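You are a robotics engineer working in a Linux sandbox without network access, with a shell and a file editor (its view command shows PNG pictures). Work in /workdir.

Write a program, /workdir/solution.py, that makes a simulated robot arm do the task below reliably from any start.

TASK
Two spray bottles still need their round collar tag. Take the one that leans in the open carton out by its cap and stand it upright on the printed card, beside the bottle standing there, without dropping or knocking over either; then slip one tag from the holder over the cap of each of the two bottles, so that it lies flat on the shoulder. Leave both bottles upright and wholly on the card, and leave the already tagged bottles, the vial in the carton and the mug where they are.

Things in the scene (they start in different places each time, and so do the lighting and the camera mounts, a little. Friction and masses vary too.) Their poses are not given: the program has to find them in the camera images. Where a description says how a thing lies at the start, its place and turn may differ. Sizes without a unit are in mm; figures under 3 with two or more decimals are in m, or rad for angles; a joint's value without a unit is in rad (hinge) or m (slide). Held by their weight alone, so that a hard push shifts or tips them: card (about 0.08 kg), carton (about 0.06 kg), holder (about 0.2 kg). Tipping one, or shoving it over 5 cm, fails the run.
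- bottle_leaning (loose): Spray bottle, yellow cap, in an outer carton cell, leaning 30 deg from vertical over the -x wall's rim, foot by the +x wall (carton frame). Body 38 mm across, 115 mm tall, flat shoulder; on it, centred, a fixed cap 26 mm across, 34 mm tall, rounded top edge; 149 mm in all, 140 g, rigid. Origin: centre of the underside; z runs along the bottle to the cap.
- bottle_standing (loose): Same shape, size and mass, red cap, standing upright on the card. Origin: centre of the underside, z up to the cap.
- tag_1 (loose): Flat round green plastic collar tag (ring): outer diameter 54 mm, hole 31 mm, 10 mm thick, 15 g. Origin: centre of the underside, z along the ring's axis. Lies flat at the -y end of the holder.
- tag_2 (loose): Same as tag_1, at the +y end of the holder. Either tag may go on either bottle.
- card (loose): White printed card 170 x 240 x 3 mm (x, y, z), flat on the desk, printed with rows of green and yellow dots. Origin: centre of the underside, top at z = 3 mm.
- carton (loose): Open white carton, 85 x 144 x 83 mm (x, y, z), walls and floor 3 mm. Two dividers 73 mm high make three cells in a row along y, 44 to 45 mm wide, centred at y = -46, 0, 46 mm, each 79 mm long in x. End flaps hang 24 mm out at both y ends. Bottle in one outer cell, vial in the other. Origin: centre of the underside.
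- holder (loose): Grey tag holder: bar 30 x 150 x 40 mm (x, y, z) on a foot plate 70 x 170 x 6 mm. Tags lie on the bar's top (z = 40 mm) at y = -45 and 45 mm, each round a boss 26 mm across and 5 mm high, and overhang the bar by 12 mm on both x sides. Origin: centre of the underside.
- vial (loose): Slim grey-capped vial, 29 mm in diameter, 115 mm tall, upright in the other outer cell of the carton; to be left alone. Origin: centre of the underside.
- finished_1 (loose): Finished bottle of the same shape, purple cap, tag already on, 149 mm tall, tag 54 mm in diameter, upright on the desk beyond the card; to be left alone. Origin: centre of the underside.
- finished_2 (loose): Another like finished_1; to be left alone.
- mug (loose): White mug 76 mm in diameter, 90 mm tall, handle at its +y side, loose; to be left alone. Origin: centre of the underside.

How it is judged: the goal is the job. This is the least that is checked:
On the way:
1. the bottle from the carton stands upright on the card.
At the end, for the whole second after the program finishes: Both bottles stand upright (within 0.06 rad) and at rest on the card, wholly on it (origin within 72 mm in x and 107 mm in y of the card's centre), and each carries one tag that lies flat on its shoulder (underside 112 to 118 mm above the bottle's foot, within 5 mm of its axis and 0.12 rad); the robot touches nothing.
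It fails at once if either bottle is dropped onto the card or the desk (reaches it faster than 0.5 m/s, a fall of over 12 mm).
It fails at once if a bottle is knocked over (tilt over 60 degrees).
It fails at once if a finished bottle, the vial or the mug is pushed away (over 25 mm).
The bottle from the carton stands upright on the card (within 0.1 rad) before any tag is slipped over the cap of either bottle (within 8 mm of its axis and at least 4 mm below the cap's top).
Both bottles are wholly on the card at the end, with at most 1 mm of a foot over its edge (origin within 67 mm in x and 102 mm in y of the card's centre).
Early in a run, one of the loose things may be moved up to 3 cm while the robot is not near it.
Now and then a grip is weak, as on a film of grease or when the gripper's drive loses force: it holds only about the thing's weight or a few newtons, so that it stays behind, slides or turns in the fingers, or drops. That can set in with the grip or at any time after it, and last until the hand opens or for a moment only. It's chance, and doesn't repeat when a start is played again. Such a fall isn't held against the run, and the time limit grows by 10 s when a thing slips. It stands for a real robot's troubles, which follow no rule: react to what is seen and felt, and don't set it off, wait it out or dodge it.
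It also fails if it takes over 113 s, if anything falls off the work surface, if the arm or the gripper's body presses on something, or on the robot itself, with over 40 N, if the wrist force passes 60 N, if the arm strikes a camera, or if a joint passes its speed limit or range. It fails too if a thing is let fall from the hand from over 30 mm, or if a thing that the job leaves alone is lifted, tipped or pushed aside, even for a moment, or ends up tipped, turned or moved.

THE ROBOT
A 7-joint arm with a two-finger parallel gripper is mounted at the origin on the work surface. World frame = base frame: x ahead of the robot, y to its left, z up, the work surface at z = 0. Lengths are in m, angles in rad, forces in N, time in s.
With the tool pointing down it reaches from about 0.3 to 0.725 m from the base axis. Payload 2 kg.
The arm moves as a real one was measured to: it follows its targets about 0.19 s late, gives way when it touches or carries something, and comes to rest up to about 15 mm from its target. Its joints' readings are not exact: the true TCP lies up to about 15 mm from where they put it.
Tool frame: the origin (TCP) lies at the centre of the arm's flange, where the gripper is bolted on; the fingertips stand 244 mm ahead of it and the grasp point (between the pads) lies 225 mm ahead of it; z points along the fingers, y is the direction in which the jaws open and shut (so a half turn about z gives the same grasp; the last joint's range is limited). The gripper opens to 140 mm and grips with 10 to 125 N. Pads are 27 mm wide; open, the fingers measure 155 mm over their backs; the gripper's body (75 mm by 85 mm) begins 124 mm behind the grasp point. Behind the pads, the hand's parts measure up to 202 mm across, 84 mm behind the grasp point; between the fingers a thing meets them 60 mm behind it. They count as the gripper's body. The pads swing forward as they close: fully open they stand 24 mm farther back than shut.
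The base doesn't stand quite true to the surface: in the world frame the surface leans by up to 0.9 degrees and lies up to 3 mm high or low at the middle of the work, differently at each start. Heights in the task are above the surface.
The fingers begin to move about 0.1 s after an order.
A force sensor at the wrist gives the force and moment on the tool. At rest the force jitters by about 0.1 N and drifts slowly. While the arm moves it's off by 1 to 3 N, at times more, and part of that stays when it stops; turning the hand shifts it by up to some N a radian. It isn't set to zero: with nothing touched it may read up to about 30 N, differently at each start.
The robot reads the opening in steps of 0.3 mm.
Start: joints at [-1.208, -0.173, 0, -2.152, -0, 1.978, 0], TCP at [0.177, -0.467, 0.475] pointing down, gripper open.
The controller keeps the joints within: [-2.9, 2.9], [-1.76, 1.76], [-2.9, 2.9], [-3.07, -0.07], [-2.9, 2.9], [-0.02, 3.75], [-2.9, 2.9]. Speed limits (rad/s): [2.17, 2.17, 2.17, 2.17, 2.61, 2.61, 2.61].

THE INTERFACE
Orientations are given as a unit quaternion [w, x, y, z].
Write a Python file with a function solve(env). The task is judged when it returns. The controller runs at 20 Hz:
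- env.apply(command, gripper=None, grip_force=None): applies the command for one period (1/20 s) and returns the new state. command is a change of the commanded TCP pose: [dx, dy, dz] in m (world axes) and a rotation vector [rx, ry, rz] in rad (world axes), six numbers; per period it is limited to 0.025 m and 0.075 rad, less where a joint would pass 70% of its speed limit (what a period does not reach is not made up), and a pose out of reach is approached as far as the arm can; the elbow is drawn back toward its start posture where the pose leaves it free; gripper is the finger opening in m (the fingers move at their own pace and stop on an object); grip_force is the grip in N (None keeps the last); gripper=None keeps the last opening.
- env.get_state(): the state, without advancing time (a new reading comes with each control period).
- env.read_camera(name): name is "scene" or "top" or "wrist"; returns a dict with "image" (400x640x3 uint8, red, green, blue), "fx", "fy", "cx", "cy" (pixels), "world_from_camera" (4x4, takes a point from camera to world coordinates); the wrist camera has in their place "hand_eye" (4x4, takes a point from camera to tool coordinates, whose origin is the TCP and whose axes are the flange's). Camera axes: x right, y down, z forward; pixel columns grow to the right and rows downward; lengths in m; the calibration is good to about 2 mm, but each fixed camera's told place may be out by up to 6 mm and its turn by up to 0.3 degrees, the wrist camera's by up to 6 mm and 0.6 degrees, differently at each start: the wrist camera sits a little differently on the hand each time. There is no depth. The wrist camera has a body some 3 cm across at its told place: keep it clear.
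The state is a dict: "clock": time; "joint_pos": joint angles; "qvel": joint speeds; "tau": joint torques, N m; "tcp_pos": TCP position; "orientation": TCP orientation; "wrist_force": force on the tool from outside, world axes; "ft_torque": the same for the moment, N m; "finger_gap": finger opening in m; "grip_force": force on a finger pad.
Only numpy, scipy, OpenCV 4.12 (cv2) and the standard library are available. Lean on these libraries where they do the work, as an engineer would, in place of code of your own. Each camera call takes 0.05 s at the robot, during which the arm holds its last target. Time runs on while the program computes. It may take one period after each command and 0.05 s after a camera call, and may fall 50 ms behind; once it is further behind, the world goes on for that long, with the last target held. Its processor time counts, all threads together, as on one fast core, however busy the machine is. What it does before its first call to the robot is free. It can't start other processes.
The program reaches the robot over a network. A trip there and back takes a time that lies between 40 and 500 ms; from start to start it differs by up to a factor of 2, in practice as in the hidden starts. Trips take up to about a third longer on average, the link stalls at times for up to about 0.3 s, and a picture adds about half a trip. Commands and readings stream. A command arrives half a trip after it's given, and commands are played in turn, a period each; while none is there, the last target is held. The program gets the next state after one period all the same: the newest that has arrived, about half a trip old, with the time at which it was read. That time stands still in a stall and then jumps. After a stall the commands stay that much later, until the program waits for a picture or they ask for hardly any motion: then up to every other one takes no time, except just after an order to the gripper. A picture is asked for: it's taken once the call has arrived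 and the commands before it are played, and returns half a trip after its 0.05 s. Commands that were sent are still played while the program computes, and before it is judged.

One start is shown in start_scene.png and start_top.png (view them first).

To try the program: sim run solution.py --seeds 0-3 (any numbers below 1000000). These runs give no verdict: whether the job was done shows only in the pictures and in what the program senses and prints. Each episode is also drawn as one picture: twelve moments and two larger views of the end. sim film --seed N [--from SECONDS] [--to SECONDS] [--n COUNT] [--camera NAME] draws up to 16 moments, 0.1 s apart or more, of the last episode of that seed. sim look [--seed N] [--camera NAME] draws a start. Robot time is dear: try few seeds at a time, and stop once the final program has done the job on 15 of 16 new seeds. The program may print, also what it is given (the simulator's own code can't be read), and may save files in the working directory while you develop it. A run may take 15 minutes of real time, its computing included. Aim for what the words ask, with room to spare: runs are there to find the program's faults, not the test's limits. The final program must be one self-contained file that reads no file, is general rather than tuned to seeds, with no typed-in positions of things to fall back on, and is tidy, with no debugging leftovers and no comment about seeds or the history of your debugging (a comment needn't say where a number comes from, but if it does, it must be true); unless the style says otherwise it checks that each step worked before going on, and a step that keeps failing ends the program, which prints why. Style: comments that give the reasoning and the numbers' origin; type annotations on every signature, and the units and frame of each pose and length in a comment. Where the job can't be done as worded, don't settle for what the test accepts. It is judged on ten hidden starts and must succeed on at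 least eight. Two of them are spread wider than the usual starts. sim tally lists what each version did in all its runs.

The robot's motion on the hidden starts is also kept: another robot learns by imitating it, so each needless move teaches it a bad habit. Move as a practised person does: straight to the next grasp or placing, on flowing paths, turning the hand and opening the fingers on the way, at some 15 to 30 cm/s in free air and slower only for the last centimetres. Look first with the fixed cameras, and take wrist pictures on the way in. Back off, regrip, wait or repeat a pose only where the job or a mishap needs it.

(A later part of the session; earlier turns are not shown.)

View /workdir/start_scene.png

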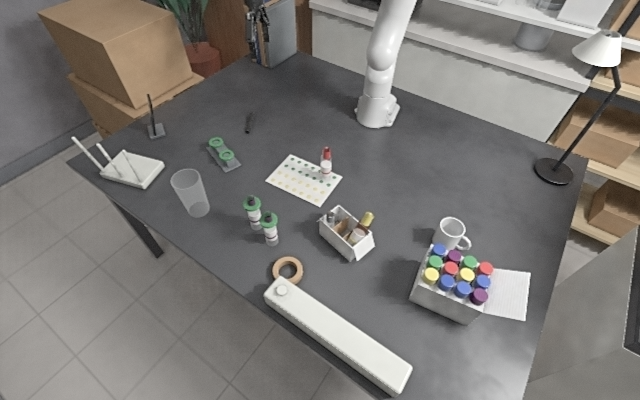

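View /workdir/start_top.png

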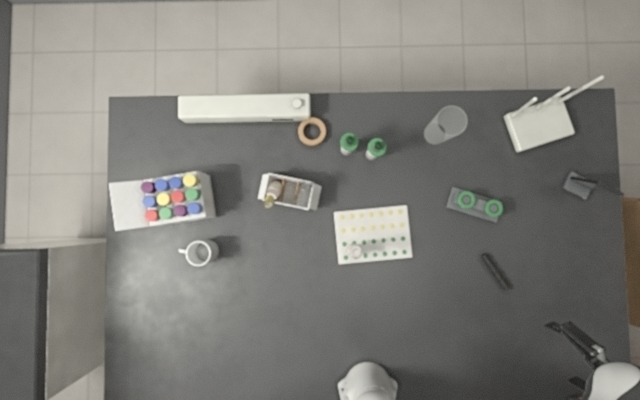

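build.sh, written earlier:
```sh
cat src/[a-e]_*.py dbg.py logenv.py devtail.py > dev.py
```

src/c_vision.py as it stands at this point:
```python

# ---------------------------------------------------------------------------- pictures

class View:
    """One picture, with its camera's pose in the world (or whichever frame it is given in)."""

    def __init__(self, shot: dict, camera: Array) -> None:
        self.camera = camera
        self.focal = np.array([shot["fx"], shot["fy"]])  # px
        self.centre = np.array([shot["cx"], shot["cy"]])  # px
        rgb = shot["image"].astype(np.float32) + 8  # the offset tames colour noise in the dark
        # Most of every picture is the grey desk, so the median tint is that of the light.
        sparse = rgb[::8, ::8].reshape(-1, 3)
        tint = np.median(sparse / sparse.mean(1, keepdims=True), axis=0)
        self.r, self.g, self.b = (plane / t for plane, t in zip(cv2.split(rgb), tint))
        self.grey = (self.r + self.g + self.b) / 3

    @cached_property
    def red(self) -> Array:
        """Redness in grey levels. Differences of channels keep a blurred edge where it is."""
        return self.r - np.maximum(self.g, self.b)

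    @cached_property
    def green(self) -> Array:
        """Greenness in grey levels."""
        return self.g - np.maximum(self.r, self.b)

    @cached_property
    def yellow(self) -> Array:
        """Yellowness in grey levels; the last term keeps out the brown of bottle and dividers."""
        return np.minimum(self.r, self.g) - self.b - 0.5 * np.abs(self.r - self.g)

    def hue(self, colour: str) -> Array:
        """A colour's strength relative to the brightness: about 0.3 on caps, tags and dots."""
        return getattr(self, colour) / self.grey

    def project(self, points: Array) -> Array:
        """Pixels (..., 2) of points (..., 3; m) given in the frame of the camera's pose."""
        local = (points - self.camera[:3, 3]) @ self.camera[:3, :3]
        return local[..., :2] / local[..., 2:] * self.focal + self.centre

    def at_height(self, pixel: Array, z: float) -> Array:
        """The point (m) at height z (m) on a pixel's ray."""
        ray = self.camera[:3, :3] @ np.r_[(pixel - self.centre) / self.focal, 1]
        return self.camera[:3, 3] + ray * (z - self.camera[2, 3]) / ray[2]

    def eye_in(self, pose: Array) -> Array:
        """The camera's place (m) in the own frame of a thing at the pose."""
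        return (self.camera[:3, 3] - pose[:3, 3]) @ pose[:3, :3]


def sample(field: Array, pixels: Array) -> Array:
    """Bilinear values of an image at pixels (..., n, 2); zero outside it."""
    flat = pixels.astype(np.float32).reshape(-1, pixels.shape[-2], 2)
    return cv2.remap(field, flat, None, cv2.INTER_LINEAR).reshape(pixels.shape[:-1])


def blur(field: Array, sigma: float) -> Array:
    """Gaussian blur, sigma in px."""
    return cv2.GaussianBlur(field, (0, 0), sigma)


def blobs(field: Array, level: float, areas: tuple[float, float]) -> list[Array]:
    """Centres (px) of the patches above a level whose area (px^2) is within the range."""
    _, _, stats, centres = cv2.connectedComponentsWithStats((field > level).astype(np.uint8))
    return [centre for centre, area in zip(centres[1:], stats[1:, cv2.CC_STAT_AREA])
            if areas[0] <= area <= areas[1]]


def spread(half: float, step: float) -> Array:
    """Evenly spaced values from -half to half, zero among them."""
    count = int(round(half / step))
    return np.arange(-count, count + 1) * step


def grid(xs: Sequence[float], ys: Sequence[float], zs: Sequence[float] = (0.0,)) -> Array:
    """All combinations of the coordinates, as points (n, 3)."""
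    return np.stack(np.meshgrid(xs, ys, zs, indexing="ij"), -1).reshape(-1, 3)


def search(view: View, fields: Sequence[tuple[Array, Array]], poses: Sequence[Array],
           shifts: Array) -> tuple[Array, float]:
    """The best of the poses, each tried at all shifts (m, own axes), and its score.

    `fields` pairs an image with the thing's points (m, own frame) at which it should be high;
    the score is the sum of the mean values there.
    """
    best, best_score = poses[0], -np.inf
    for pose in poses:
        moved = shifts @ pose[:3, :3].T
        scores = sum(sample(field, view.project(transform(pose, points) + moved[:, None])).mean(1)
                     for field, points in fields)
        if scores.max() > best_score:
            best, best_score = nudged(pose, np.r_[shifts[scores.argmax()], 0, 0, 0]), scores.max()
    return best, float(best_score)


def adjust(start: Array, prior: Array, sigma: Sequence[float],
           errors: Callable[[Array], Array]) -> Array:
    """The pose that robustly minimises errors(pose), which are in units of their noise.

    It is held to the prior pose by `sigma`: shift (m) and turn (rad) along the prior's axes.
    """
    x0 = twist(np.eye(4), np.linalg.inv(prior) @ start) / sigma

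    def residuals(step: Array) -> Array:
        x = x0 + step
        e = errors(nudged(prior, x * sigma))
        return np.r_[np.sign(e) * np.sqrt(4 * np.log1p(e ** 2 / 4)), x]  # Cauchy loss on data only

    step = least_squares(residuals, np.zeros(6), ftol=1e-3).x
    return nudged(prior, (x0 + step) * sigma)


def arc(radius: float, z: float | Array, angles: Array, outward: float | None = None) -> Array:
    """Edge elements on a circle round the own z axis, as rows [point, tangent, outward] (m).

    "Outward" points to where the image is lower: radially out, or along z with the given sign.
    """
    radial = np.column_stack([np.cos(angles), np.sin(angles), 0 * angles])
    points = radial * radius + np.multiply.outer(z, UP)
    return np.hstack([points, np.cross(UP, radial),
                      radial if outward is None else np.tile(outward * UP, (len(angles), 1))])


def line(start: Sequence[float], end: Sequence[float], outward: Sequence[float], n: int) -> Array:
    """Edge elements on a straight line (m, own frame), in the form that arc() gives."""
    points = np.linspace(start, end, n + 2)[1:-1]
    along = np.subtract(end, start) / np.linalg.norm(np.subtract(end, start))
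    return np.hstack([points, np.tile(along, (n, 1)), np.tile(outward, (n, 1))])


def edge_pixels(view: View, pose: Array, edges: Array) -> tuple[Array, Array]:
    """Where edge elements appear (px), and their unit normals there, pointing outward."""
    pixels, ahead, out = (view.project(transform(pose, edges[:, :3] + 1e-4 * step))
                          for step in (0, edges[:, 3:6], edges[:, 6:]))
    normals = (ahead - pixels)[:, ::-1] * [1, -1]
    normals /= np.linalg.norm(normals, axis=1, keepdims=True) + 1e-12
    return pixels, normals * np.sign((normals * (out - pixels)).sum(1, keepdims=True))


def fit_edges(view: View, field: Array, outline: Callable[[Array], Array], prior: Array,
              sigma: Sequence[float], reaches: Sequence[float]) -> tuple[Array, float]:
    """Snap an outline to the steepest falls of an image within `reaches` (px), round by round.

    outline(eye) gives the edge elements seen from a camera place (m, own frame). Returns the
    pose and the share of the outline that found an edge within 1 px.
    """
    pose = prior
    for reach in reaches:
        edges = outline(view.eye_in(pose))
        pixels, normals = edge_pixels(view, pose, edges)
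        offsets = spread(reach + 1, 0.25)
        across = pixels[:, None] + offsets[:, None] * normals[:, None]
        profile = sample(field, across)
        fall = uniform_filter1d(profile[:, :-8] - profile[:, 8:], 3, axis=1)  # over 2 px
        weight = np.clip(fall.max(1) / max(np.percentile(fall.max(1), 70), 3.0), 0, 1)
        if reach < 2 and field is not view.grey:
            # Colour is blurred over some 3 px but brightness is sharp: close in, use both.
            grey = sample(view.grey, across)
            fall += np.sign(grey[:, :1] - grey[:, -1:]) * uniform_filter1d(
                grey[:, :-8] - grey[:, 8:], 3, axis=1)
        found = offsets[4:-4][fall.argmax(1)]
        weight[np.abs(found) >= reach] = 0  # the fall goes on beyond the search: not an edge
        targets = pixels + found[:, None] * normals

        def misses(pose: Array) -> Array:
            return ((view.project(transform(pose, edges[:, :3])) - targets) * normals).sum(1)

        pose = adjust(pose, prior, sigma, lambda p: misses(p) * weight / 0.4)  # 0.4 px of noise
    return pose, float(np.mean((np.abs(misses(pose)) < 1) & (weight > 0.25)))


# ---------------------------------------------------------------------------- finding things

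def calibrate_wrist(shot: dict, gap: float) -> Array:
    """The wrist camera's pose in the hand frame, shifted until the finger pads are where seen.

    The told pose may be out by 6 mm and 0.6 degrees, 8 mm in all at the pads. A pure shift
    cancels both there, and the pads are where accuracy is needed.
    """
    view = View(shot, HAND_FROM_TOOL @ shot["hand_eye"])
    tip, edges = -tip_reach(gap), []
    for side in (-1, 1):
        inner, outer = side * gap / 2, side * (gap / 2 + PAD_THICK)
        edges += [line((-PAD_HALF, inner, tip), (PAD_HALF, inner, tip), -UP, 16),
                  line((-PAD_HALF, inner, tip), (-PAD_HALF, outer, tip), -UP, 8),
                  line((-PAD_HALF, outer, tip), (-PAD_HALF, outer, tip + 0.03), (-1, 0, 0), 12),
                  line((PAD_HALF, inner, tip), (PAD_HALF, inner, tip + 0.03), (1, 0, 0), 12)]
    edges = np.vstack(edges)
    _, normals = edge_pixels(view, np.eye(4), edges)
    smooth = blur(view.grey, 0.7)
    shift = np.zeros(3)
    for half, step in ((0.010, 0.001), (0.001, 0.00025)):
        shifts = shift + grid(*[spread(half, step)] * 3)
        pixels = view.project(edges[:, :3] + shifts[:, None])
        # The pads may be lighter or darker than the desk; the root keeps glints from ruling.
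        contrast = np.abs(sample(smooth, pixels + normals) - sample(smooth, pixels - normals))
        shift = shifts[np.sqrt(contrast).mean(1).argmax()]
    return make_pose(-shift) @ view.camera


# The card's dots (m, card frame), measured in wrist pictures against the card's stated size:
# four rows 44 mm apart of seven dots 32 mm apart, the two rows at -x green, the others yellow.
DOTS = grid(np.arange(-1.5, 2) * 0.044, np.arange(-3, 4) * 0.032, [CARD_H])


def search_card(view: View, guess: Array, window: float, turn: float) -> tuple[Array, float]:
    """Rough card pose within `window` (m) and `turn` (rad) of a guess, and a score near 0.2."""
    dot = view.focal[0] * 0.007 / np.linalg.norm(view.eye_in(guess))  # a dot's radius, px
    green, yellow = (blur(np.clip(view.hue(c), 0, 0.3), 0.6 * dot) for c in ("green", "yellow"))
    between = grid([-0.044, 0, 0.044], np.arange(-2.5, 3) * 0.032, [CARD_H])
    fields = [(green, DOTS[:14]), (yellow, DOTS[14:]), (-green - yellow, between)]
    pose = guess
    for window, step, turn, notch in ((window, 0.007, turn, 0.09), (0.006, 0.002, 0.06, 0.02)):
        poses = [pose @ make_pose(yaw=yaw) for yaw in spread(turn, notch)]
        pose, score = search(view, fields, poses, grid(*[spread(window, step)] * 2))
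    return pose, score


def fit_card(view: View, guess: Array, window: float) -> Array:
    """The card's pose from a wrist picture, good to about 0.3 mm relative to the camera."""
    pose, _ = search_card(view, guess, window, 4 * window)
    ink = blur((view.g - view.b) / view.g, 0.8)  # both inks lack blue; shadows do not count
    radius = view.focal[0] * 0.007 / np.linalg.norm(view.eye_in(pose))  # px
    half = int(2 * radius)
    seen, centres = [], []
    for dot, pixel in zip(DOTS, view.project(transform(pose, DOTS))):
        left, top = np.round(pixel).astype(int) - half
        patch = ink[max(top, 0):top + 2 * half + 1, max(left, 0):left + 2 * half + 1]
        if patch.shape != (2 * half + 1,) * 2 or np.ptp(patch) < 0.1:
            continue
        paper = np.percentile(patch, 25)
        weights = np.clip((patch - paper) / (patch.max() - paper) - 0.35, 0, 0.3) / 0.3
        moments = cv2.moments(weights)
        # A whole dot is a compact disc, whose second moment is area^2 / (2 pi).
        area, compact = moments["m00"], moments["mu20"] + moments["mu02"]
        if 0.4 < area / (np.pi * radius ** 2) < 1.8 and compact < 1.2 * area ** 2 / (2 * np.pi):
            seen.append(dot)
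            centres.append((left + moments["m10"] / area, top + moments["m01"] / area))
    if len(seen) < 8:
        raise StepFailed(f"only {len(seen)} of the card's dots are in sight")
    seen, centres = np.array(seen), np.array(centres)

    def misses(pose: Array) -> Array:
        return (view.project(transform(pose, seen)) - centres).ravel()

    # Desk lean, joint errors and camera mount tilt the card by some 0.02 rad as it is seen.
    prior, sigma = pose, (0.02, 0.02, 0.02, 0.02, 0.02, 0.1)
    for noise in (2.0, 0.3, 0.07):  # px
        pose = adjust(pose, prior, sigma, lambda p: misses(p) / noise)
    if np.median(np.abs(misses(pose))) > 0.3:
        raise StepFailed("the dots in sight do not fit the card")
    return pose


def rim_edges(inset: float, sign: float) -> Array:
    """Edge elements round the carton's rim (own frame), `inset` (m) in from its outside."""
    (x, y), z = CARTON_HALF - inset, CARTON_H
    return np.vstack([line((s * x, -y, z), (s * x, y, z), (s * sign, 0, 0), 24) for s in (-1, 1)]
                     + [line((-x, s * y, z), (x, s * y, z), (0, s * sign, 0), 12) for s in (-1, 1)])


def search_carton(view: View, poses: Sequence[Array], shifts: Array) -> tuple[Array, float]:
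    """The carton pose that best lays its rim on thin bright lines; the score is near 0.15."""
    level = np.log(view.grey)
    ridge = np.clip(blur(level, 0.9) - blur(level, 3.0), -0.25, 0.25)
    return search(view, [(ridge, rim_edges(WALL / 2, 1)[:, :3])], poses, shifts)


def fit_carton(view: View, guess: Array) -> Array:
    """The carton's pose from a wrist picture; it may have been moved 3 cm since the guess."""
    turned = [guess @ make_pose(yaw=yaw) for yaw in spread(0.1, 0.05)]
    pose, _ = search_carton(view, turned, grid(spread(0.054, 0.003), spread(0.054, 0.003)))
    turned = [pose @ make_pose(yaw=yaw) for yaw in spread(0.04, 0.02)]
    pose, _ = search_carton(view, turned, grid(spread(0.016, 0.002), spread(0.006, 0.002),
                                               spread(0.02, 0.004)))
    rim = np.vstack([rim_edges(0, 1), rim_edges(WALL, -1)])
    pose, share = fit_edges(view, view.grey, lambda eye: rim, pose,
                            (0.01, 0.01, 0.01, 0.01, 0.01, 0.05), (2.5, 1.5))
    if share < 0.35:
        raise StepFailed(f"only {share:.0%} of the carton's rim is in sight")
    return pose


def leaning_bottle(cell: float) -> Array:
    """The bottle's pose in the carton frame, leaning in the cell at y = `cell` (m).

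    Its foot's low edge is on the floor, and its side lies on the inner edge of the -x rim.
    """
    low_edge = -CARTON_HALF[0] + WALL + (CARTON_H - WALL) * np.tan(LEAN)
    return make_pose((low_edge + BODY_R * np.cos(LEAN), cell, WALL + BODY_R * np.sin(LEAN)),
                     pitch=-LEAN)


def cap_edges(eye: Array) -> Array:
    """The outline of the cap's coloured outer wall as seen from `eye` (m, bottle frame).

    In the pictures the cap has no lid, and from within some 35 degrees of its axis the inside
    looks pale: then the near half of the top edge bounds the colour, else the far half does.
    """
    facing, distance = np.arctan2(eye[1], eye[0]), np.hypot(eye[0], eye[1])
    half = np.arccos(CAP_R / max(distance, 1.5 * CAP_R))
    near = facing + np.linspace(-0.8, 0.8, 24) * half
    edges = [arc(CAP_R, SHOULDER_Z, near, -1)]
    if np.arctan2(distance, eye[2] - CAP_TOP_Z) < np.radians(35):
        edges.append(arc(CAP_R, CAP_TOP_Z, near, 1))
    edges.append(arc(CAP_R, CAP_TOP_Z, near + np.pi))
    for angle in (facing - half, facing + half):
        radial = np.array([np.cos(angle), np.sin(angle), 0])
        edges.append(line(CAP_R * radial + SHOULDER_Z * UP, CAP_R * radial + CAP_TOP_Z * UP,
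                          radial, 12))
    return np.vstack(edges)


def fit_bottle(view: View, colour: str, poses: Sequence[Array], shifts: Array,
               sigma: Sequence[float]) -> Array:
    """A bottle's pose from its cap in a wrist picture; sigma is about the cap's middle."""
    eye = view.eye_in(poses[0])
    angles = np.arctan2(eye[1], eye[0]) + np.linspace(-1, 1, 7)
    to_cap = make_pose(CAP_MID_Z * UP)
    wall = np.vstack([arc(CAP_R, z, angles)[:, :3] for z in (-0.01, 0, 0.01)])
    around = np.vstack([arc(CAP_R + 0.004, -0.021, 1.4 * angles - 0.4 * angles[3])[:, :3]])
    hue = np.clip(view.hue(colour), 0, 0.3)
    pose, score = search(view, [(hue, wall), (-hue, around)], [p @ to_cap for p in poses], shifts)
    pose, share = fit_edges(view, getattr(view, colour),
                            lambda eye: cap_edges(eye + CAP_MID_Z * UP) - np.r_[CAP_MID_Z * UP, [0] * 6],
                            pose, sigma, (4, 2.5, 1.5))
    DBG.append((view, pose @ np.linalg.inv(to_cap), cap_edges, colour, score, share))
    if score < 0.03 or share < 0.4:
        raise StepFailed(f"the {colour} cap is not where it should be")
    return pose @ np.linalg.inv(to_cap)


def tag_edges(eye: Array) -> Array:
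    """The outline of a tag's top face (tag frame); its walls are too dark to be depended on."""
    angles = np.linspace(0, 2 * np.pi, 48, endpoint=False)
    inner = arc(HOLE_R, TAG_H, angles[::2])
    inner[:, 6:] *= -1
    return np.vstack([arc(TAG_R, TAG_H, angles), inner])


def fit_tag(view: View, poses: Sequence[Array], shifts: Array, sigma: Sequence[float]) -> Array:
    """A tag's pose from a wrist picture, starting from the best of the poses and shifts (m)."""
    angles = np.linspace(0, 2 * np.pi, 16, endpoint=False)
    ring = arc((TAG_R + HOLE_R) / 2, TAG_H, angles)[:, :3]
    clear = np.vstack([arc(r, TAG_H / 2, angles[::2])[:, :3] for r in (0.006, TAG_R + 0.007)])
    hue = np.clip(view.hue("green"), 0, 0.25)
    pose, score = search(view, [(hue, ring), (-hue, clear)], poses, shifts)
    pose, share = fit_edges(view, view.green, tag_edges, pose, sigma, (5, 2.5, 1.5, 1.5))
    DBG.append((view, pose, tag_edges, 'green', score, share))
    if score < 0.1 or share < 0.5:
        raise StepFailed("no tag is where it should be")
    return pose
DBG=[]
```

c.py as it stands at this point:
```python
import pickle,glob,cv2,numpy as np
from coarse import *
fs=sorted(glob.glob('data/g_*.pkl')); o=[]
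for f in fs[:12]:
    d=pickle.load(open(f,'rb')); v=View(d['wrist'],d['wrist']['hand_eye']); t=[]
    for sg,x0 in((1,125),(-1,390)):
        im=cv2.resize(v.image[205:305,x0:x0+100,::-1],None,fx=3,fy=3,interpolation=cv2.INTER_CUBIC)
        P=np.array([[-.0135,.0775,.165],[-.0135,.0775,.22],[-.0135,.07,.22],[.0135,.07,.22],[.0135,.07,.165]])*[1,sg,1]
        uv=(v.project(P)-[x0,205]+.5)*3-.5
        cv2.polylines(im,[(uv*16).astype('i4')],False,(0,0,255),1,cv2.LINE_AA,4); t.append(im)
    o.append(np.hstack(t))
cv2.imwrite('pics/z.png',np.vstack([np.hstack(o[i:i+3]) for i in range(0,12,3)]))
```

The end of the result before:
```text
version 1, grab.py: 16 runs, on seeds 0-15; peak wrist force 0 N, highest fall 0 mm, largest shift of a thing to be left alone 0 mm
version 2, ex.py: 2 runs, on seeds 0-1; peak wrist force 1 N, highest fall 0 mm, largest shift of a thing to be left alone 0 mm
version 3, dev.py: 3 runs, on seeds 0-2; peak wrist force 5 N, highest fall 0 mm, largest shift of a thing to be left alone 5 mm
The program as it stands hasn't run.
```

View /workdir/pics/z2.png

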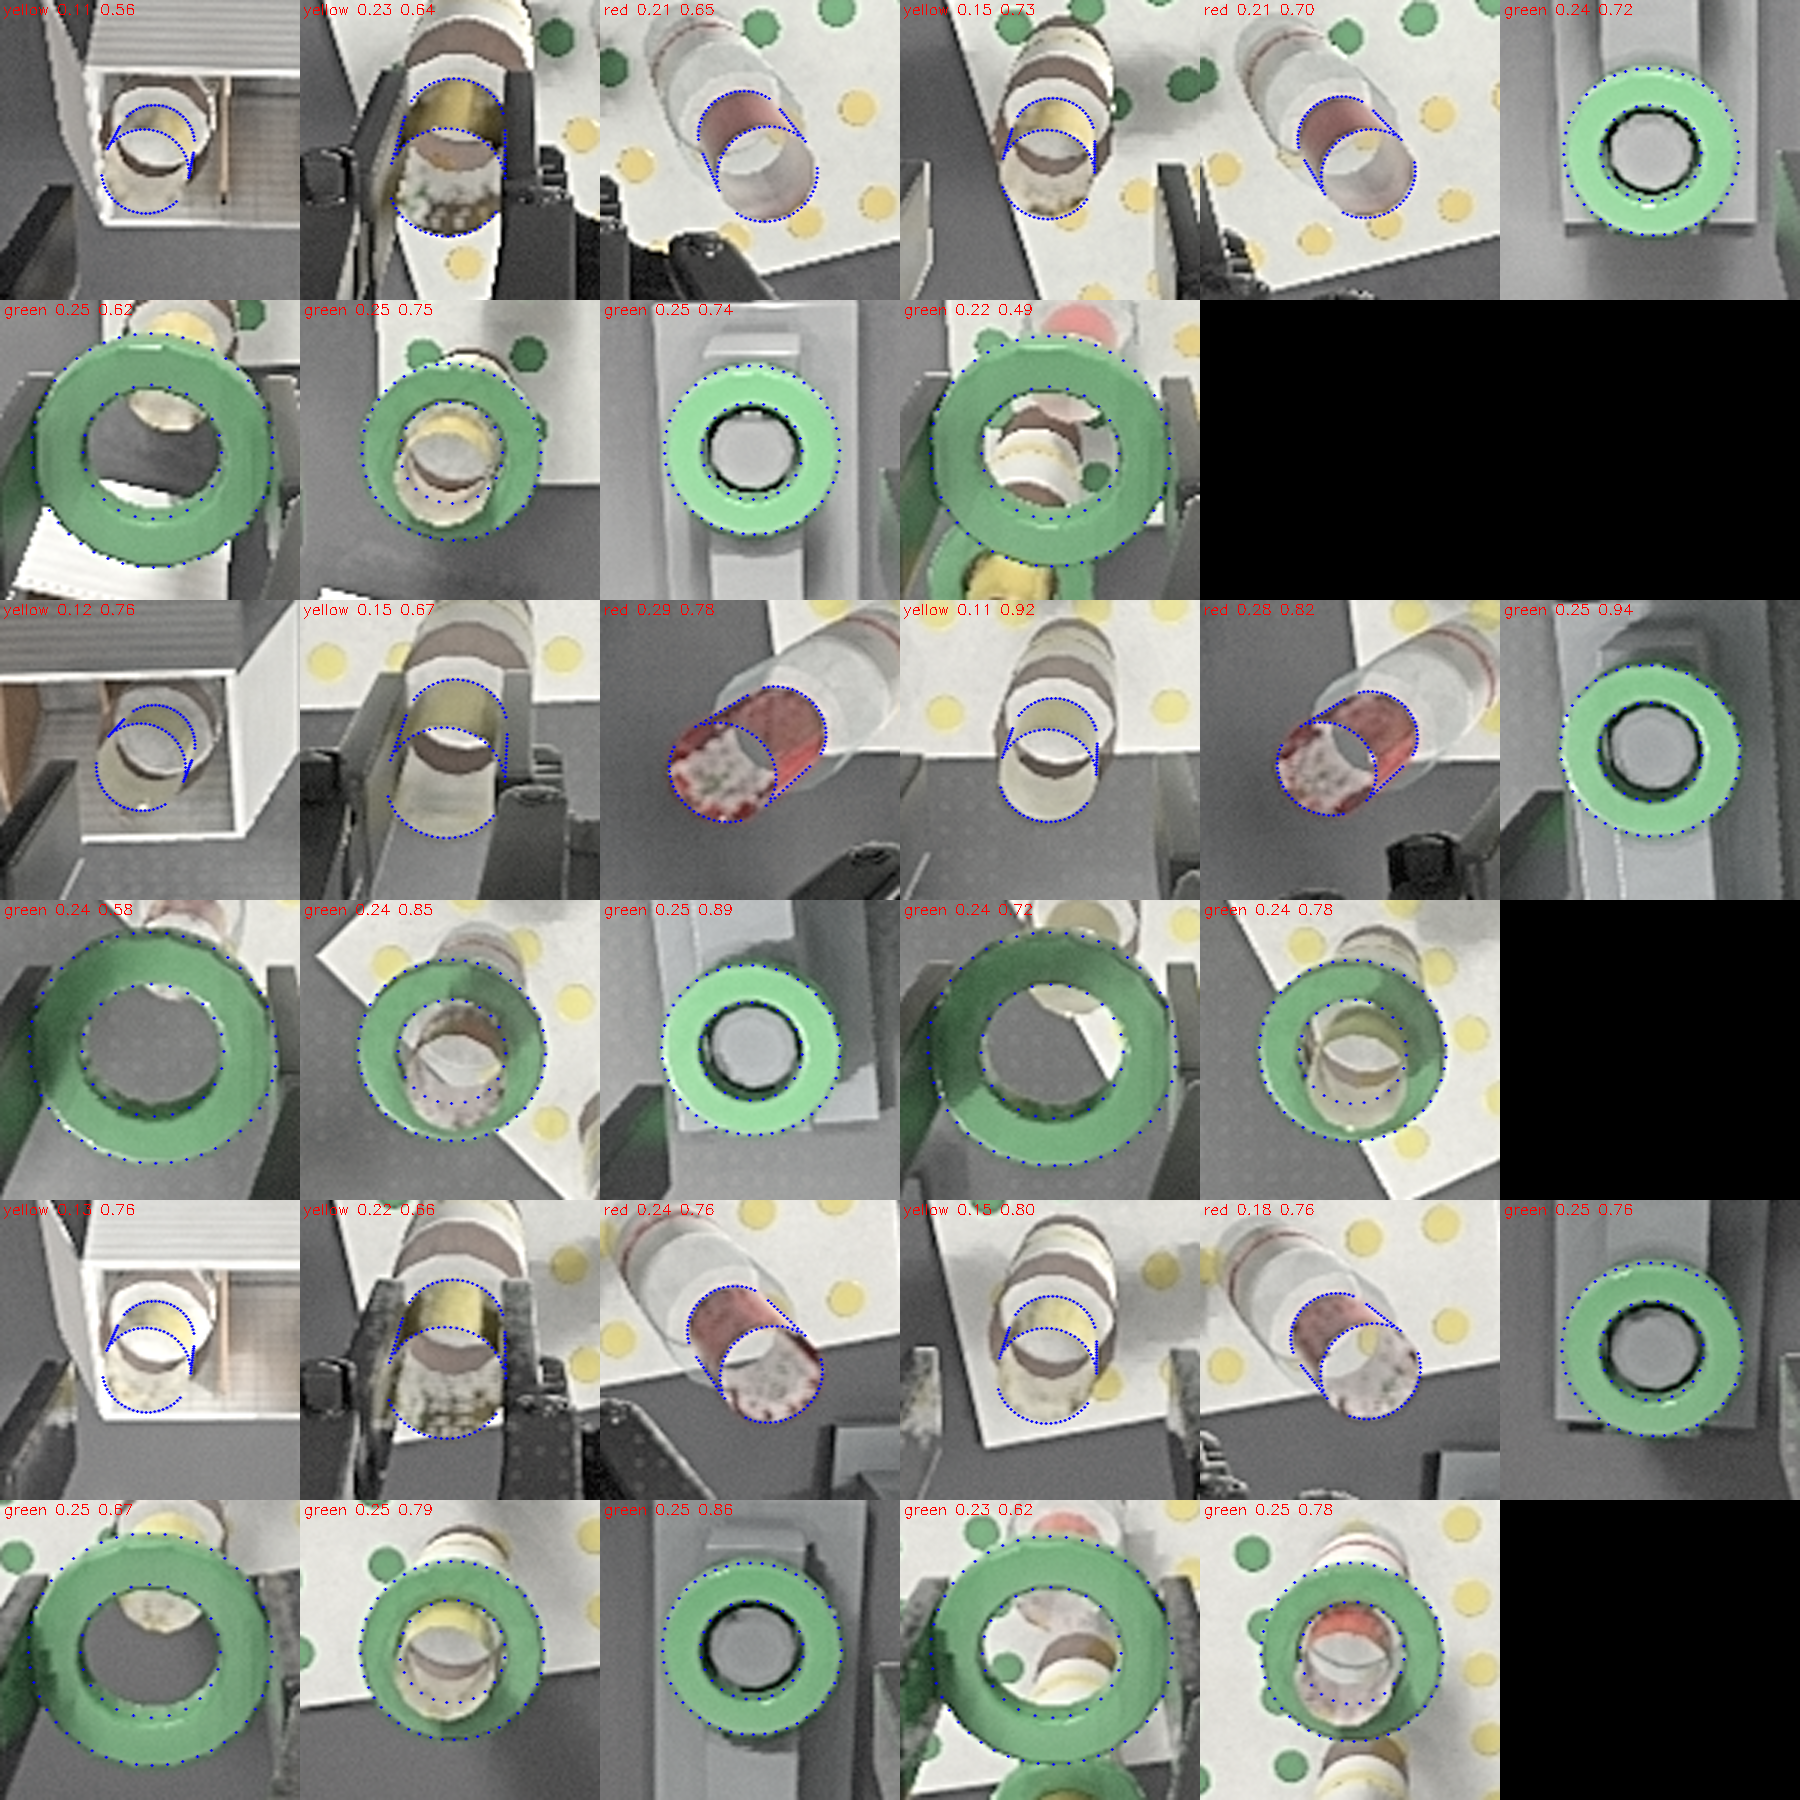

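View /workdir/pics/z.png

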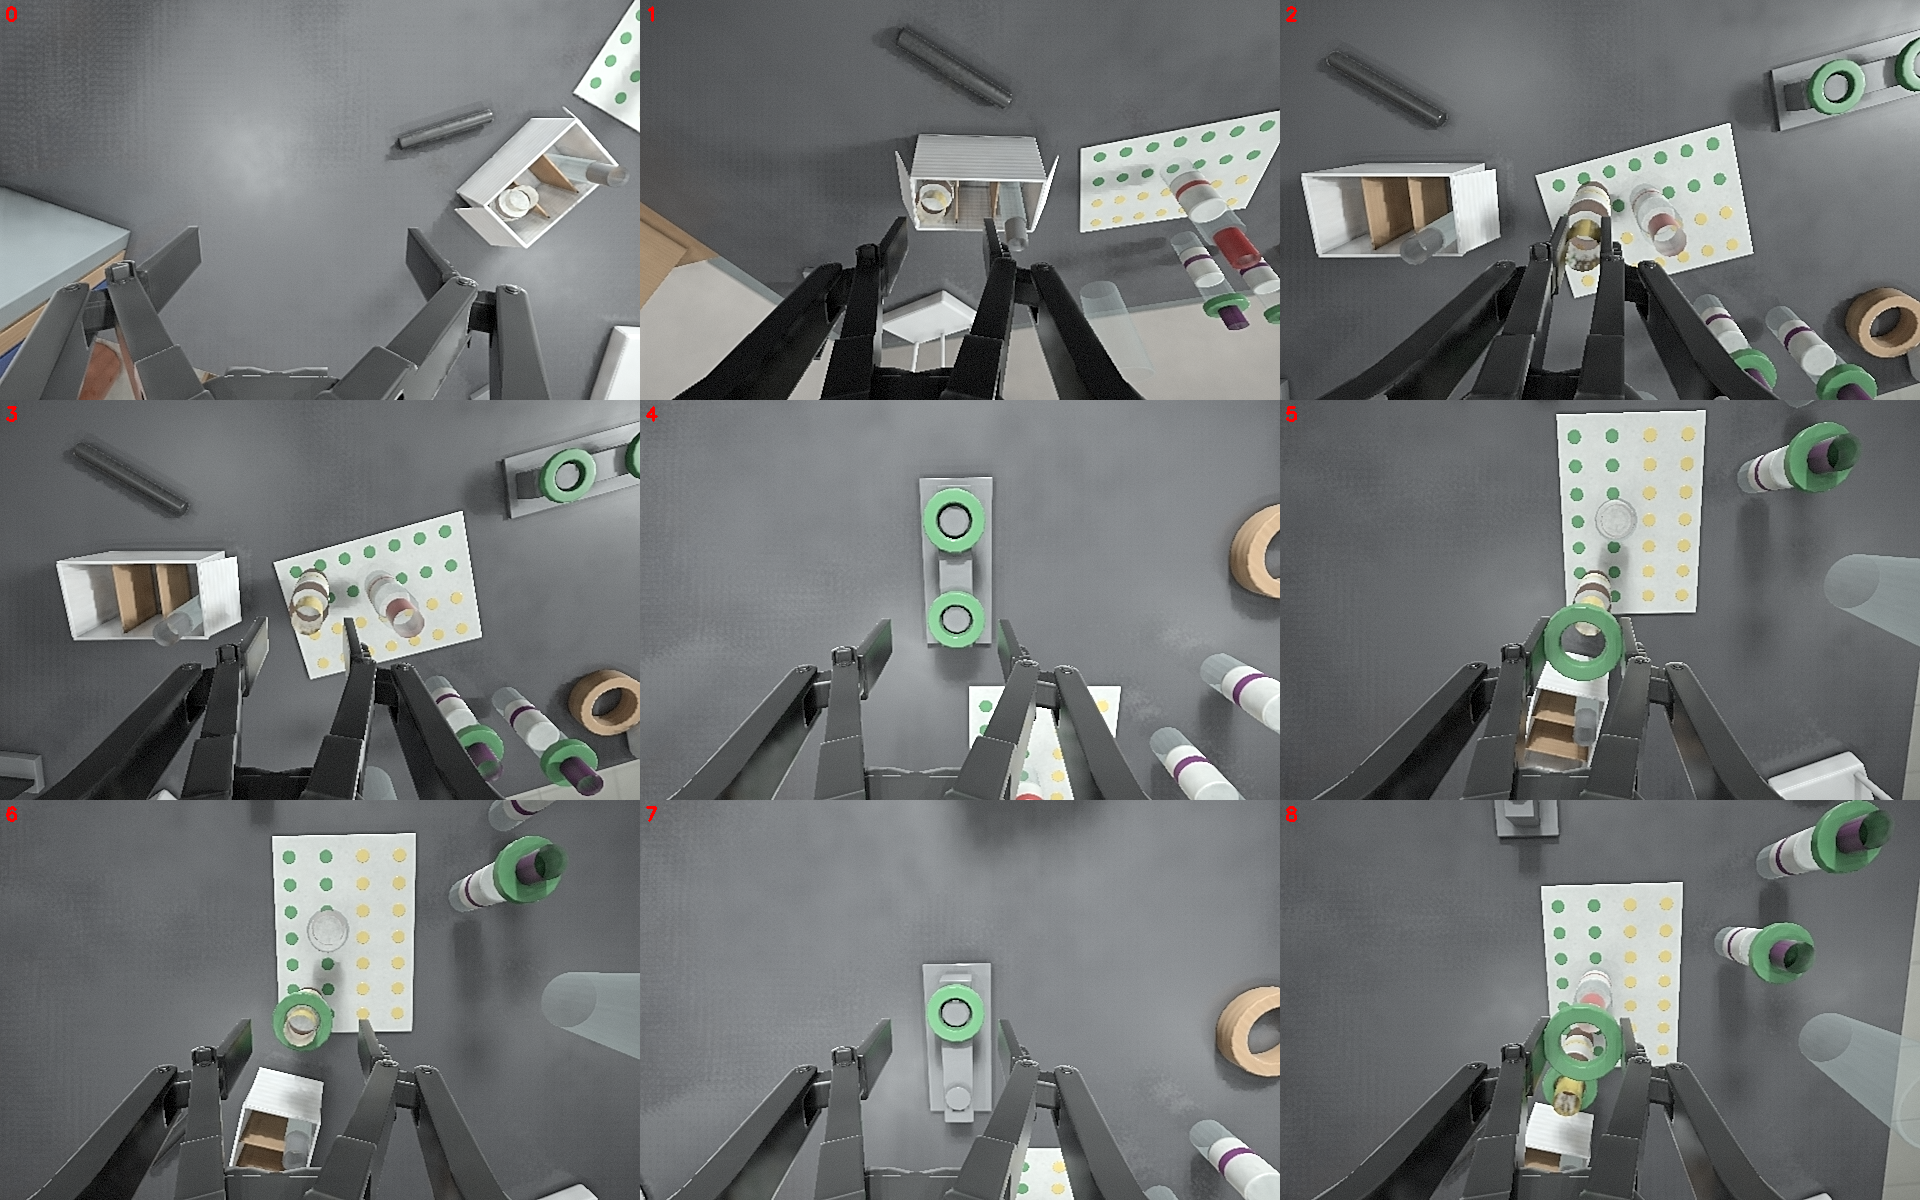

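```bash
cd /workdir; sed -i 's/        self.camera = camera$/        self.camera = camera\n        self.shot = shot  #DEV/' src/c_vision.py
cat > devtail.py <<'E'
CALLS=[]
def _rec(f):
    def g(view,*a):
        import copy
        e=[f.__name__,view.shot,view.camera,copy.deepcopy(a),None]; CALLS.append(e); e[4]=f(view,*a); return e[4]
    return g
fit_tag,fit_bottle,fit_card,fit_carton=map(_rec,(fit_tag,fit_bottle,fit_card,fit_carton))
_solve=solve
def solve(env):
    env=LogEnv(env)
    try: _solve(env)
    finally:
        env.note('calls',CALLS); env.save('r')
E
sh build.sh; cat > rp.py <<'E'
import pickle,glob,io,contextlib
for f in sorted(glob.glob('data/r_*.pkl')):
    L=pickle.load(open(f,'rb')); g={'__name__':'x'}
    import types,sys; m=types.ModuleType('x'); sys.modules['x']=m; g=m.__dict__
    exec(open('dev.py').read(),g)
    class E:
        i=0; s=L[0][4]
        def get_state(e): return e.s
        def apply(e,*a,**k): l=L[e.i]; assert l[0]=='a'; e.i+=1; e.s=l[3]; return e.s
        def read_camera(e,n): l=L[e.i]; e.i+=1; e.s=l[3]; return l[2]
    with contextlib.redirect_stdout(io.StringIO()): g['_solve'](E())
    pickle.dump(L+[('n','calls',g['CALLS'])],open(f,'wb')); print(len(g['CALLS']))
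E
python3 rp.py; cat > lib.py <<'E'
import pickle,glob,time,sys
exec(''.join(open(f).read() for f in sorted(glob.glob('src/[a-e]_*.py'))+['dbg.py']))
def logs(pat='data/r_*.pkl'):
    for f in sorted(glob.glob(pat)):
        L=pickle.load(open(f,'rb')); yield f,L,[l for l in L if l[0]=='n' and l[1]=='calls'][0][2]
E
cat > c.py <<'E'
exec(open('lib.py').read())
o=[]
for f,L,C in logs():
    print(f)
    cams=[l for l in L if l[0]=='c']
    for n,shot,cam,a,r in C:
        if n=='fit_card':
            l=[l for l in cams if np.array_equal(l[2]['image'],shot['image'])][0]; s=l[3]; v=kinematics(s['joint_pos'])[1]@s['qvel']
            print('  card z',round(r[2,3]*1e3,1),'vz',round(v[2]*1e3),'dt',round(s['clock']-l[4]['clock'],3))
    W=[l for l in cams if l[1]=='wrist']; X=calibrate_wrist(W[0][2],.14)
    k0=[c for c in C if c[0]=='fit_carton'][0][4]
    S=[View(l[2],l[2]['world_from_camera']) for l in cams if l[1]=='scene']
    for l in W[1:4]:
        try: print('  carton',fmt(fit_carton(View(l[2],hand_of(l[3])@X),k0)))
        except StepFailed as e: print(e)
    for n,shot,cam,a,r in [c for c in C if c[0]=='fit_tag'][:3]:
        v=View(shot,cam); c=np.round(v.project((r if r is not None else a[0][0])[:3,3]+[0,0,.01])).astype(int)
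        o.append(cv2.resize(shot['image'][c[1]-48:c[1]+48,c[0]-48:c[0]+48,::-1],None,fx=6,fy=6,interpolation=cv2.INTER_CUBIC))
    i0=[i for i,l in enumerate(L) if l[0]=='a' and l[2]==0.0][0]
    for l in L[i0-2:i0+40:2]:
        if l[0]=='a': s=l[3]; print('     ',round(s['clock'],2),fmt(hand_of(s)),s['wrist_force']-L[i0][3]['wrist_force'],round(s['finger_gap']*1e3,1),round(s['grip_force'],1))
cv2.imwrite('pics/z.png',np.vstack([np.hstack(o[i:i+3]) for i in(0,3,6)]))
E
python3 c.py
```

View /workdir/pics/z.png

```text
15
18
18
data/r_1799218880401.pkl
  card z -4.3 vz 2 dt 0.417
  card z 3.9 vz 5 dt 0.475
  card z -6.1 vz -6 dt 0.525
  card z 2.1 vz 6 dt 0.4
  carton [ 454.6 -357.1   -9.8  -21.5    0.1   -0.1]
  carton [ 460.3 -356.5   -2.4  -21.2   -0.8   -0.2]
  carton [ 457.5 -363.2    4.3  -20.8   -0.6    0.9]
      4.92 [ 394.2 -379.5  125.6  -21.2  -30.2    0.5] [ 0.31 -0.8   0.2 ] 55.9 0.0
      5.02 [ 395.2 -381.   123.1  -21.2  -30.1    0.4] [0. 0. 0.] 55.9 0.0
      5.12 [ 395.6 -382.2  122.   -21.2  -30.     0.3] [ 0.27 -0.79  0.43] 55.9 0.0
      5.21 [ 395.8 -382.6  122.   -21.2  -30.     0.3] [ 0.09 -0.68  0.75] 55.9 0.0
      5.32 [ 396.2 -382.6  122.2  -21.2  -30.1    0.3] [ 0.26 -0.19  0.48] 55.0 0.0
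      5.77 [ 397.  -384.   123.7  -21.2  -30.3    0.2] [-1.15  0.09  1.84] 23.4 59.3
      5.87 [ 397.  -384.   123.7  -21.2  -30.3    0.2] [-1.17  0.25  1.7 ] 23.4 59.3
      5.96 [ 397.  -384.   123.7  -21.2  -30.3    0.2] [-1.14  0.29  1.71] 23.4 59.3
      6.07 [ 397.  -384.   123.7  -21.2  -30.3    0.2] [-1.17  0.33  1.77] 23.4 59.3
      6.17 [ 397.1 -384.   123.8  -21.1  -30.3    0.1] [-0.82  0.4   0.93] 23.4 59.3
      6.23 [ 397.1 -384.   124.1  -21.1  -30.2    0. ] [ 0.09 -0.16 -0.51] 23.4 59.0
      6.36 [ 396.3 -384.1  126.6  -20.9  -29.7   -0.1] [-0.3   0.16 -2.2 ] 23.4 59.1
      6.46 [ 395.3 -384.   133.7  -20.9  -29.3   -0.1] [ 0.28  0.25 -1.71] 23.4 59.1
      6.55 [ 394.2 -383.7  146.1  -20.9  -29.2    0.1] [ 1.73 -0.47 -2.4 ] 23.4 59.1
      6.64 [ 392.2 -383.1  163.   -21.   -29.2    0.4] [-0.92 -1.33 -2.66] 23.4 59.0
      6.77 [ 387.1 -380.9  189.5  -21.1  -29.4    0.6] [ 2.12  0.55 -1.66] 23.4 59.1
      6.83 [ 384.3 -379.3  204.7  -21.1  -29.4    0.8] [ 1.24 -0.51 -0.68] 23.4 59.1
      6.94 [ 381.2 -376.1  230.5  -21.1  -29.4    0.9] [ 0.37 -0.22  0.32] 23.4 59.0
      7.05 [ 381.4 -370.2  254.8  -21.1  -29.     0.9] [-0.95  0.02 -0.21] 23.4 59.0
      7.16 [ 386.5 -358.8  273.4  -21.   -27.8    0.8] [ 0.17 -1.39  1.6 ] 23.4 59.0
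      7.27 [ 396.9 -342.2  283.9  -20.9  -25.8    0.7] [-0.33 -2.45  2.02] 23.4 59.0
data/r_1799218883853.pkl
  card z 0.9 vz 1 dt 0.408
  card z 12.5 vz 23 dt 0.4
  card z -3.2 vz -10 dt 0.417
  card z 7.3 vz 8 dt 0.4
  card z -1.0 vz -4 dt 0.4
  card z 8.4 vz 5 dt 0.392
  carton [ 442.7 -264.8    1.1    3.9    0.8   -1.1]
  carton [ 446.4 -205.9    6.     3.5    0.3   -1.2]
  carton [ 447.4 -209.    17.8    3.5    0.3   -1.3]
      5.38 [ 395.5 -218.2  130.3    4.8  -29.3   -1. ] [ 0.18 -0.04 -0.63] 55.9 0.0
      5.47 [ 395.7 -218.8  130.6    4.8  -29.3   -1.1] [0. 0. 0.] 55.9 0.0
      5.57 [ 396.  -219.4  130.9    4.8  -29.4   -1.1] [0.72 0.18 0.27] 55.9 0.0
      5.67 [ 396.2 -219.7  131.2    4.8  -29.4   -1.1] [ 0.26  0.07 -0.19] 55.9 0.0
      5.77 [ 396.3 -219.7  131.3    4.8  -29.4   -1.1] [-0.1  -0.05 -0.22] 55.0 0.0
      6.18 [ 397.  -220.5  132.3    4.8  -29.5   -1.2] [-0.84 -0.28  0.32] 23.4 59.2
      6.31 [ 397.  -220.5  132.3    4.8  -29.5   -1.2] [-0.77 -0.3   0.47] 23.4 59.2
      6.42 [ 397.  -220.5  132.3    4.8  -29.5   -1.2] [-0.86 -0.33  0.23] 23.4 59.2
      6.5 [ 397.  -220.5  132.3    4.8  -29.5   -1.2] [-0.91 -0.26  0.27] 23.4 59.2
      6.61 [ 396.9 -220.6  132.3    4.8  -29.5   -1.2] [-0.02  0.27 -0.62] 23.4 59.2
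      6.69 [ 396.5 -220.3  132.8    4.9  -29.3   -1.3] [-0.01 -0.49 -1.22] 23.4 59.1
      6.81 [ 394.7 -218.7  135.7    4.9  -28.9   -1. ] [ 0.37  0.55 -4.  ] 23.4 59.1
      6.91 [ 392.9 -217.7  143.5    4.9  -28.5   -0.6] [-0.43 -0.08 -4.06] 23.4 59.0
      7.01 [ 391.1 -218.   157.7    4.9  -28.3   -0.3] [-0.27 -0.34 -3.06] 23.4 59.0
      7.11 [ 388.4 -218.9  175.6    4.8  -28.4   -0.2] [-0.22  1.73 -1.83] 23.4 59.0
      7.21 [ 384.8 -219.6  196.     4.8  -28.5   -0.1] [-0.6  -0.39 -3.57] 23.4 59.0
      7.29 [ 381.8 -219.7  214.6    4.8  -28.7   -0.1] [ 0.06 -2.57 -2.85] 23.4 59.0
      7.41 [ 379.1 -217.9  241.7    4.8  -28.7   -0.2] [-1.13 -2.38 -1.36] 23.4 59.0
      7.51 [ 379.3 -211.8  263.     4.8  -28.3   -0.3] [-0.91 -2.81 -0.38] 23.4 59.0
      7.6 [ 382.3 -201.   278.6    4.9  -27.4   -0.4] [-0.87 -1.28 -1.6 ] 23.4 59.0
      7.69 [ 387.2 -185.8  289.2    4.9  -25.9   -0.5] [-0.75 -2.18 -0.92] 23.4 59.0
data/r_1799218887572.pkl
  card z 0.8 vz 7 dt 0.325
  card z 11.2 vz 34 dt 0.367
  card z -0.9 vz -9 dt 0.342
  card z 8.5 vz 20 dt 0.5
  card z 0.6 vz -10 dt 0.525
  card z 9.5 vz 17 dt 0.317
  carton [ 537.9 -349.5   -4.5  -18.1   -0.3   -1.1]
  carton [ 512.7 -282.2   -1.4  -17.3   -0.7   -1. ]
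  carton [ 530.8 -298.1  -20.7  -16.7    0.3   -0.2]
      4.62 [ 477.4 -373.8  130.   -17.1  -30.3   -1.1] [ 0.05 -0.5  -0.13] 55.9 0.0
      4.72 [ 479.  -374.3  128.3  -17.1  -30.3   -1.1] [0. 0. 0.] 55.9 0.0
      4.83 [ 479.9 -374.5  127.9  -17.   -30.3   -1.1] [-0.33 -0.01 -0.29] 55.9 0.0
      4.92 [ 480.6 -374.6  128.3  -17.   -30.3   -1.1] [-0.22  0.    0.13] 55.9 0.0
      5.03 [ 481.  -374.8  128.8  -17.   -30.4   -1.2] [-0.36 -0.   -0.23] 42.0 0.0
      5.39 [ 481.6 -376.1  130.   -17.   -30.5   -1.3] [-1.15  0.24  0.76] 23.4 59.1
      5.5 [ 481.6 -376.1  130.   -17.   -30.5   -1.3] [-1.2   0.17  0.51] 23.4 59.1
      5.59 [ 481.6 -376.2  130.   -17.   -30.5   -1.3] [-1.3   0.21  0.62] 23.4 59.1
      5.7 [ 481.6 -376.2  130.   -17.   -30.5   -1.3] [-1.18  0.36  0.72] 23.4 59.1
      5.79 [ 481.6 -376.2  130.1  -17.   -30.5   -1.3] [-0.7   0.14  0.53] 23.4 59.1
      5.88 [ 481.5 -376.6  130.9  -16.9  -30.4   -1.4] [-0.22 -0.38 -1.16] 23.4 58.9
      5.99 [ 481.2 -376.9  135.5  -16.8  -30.1   -1.4] [ 0.85  0.99 -1.92] 23.4 58.9
      6.09 [ 480.7 -377.1  146.1  -16.8  -29.9   -1.4] [ 0.78  0.88 -2.58] 23.4 58.9
      6.19 [ 479.3 -377.   162.9  -16.8  -29.9   -1.2] [-0.05 -1.1  -1.42] 23.4 58.9
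      6.3 [ 476.1 -376.4  185.5  -16.9  -30.    -1.1] [-1.36 -1.85 -1.01] 23.4 58.9
      6.4 [ 471.6 -374.5  207.7  -16.9  -30.1   -0.9] [-0.75 -0.16 -2.25] 23.4 58.9
      6.49 [ 467.7 -371.7  228.6  -16.9  -30.    -0.8] [-2.11 -0.47 -2.43] 23.4 58.9
      6.59 [ 464.6 -366.   250.4  -16.9  -29.7   -0.7] [-1.38 -1.77 -1.49] 23.4 58.9
      6.69 [ 463.  -354.4  268.1  -16.9  -28.9   -0.6] [ 1.98 -1.27  0.94] 23.4 58.9
      6.78 [ 462.4 -337.3  278.6  -16.9  -27.7   -0.5] [-1.49 -2.11 -0.65] 23.4 58.9
      6.89 [ 463.1 -310.1  285.4  -16.8  -25.7   -0.3] [-0.14 -1.22  1.98] 23.4 58.9
```

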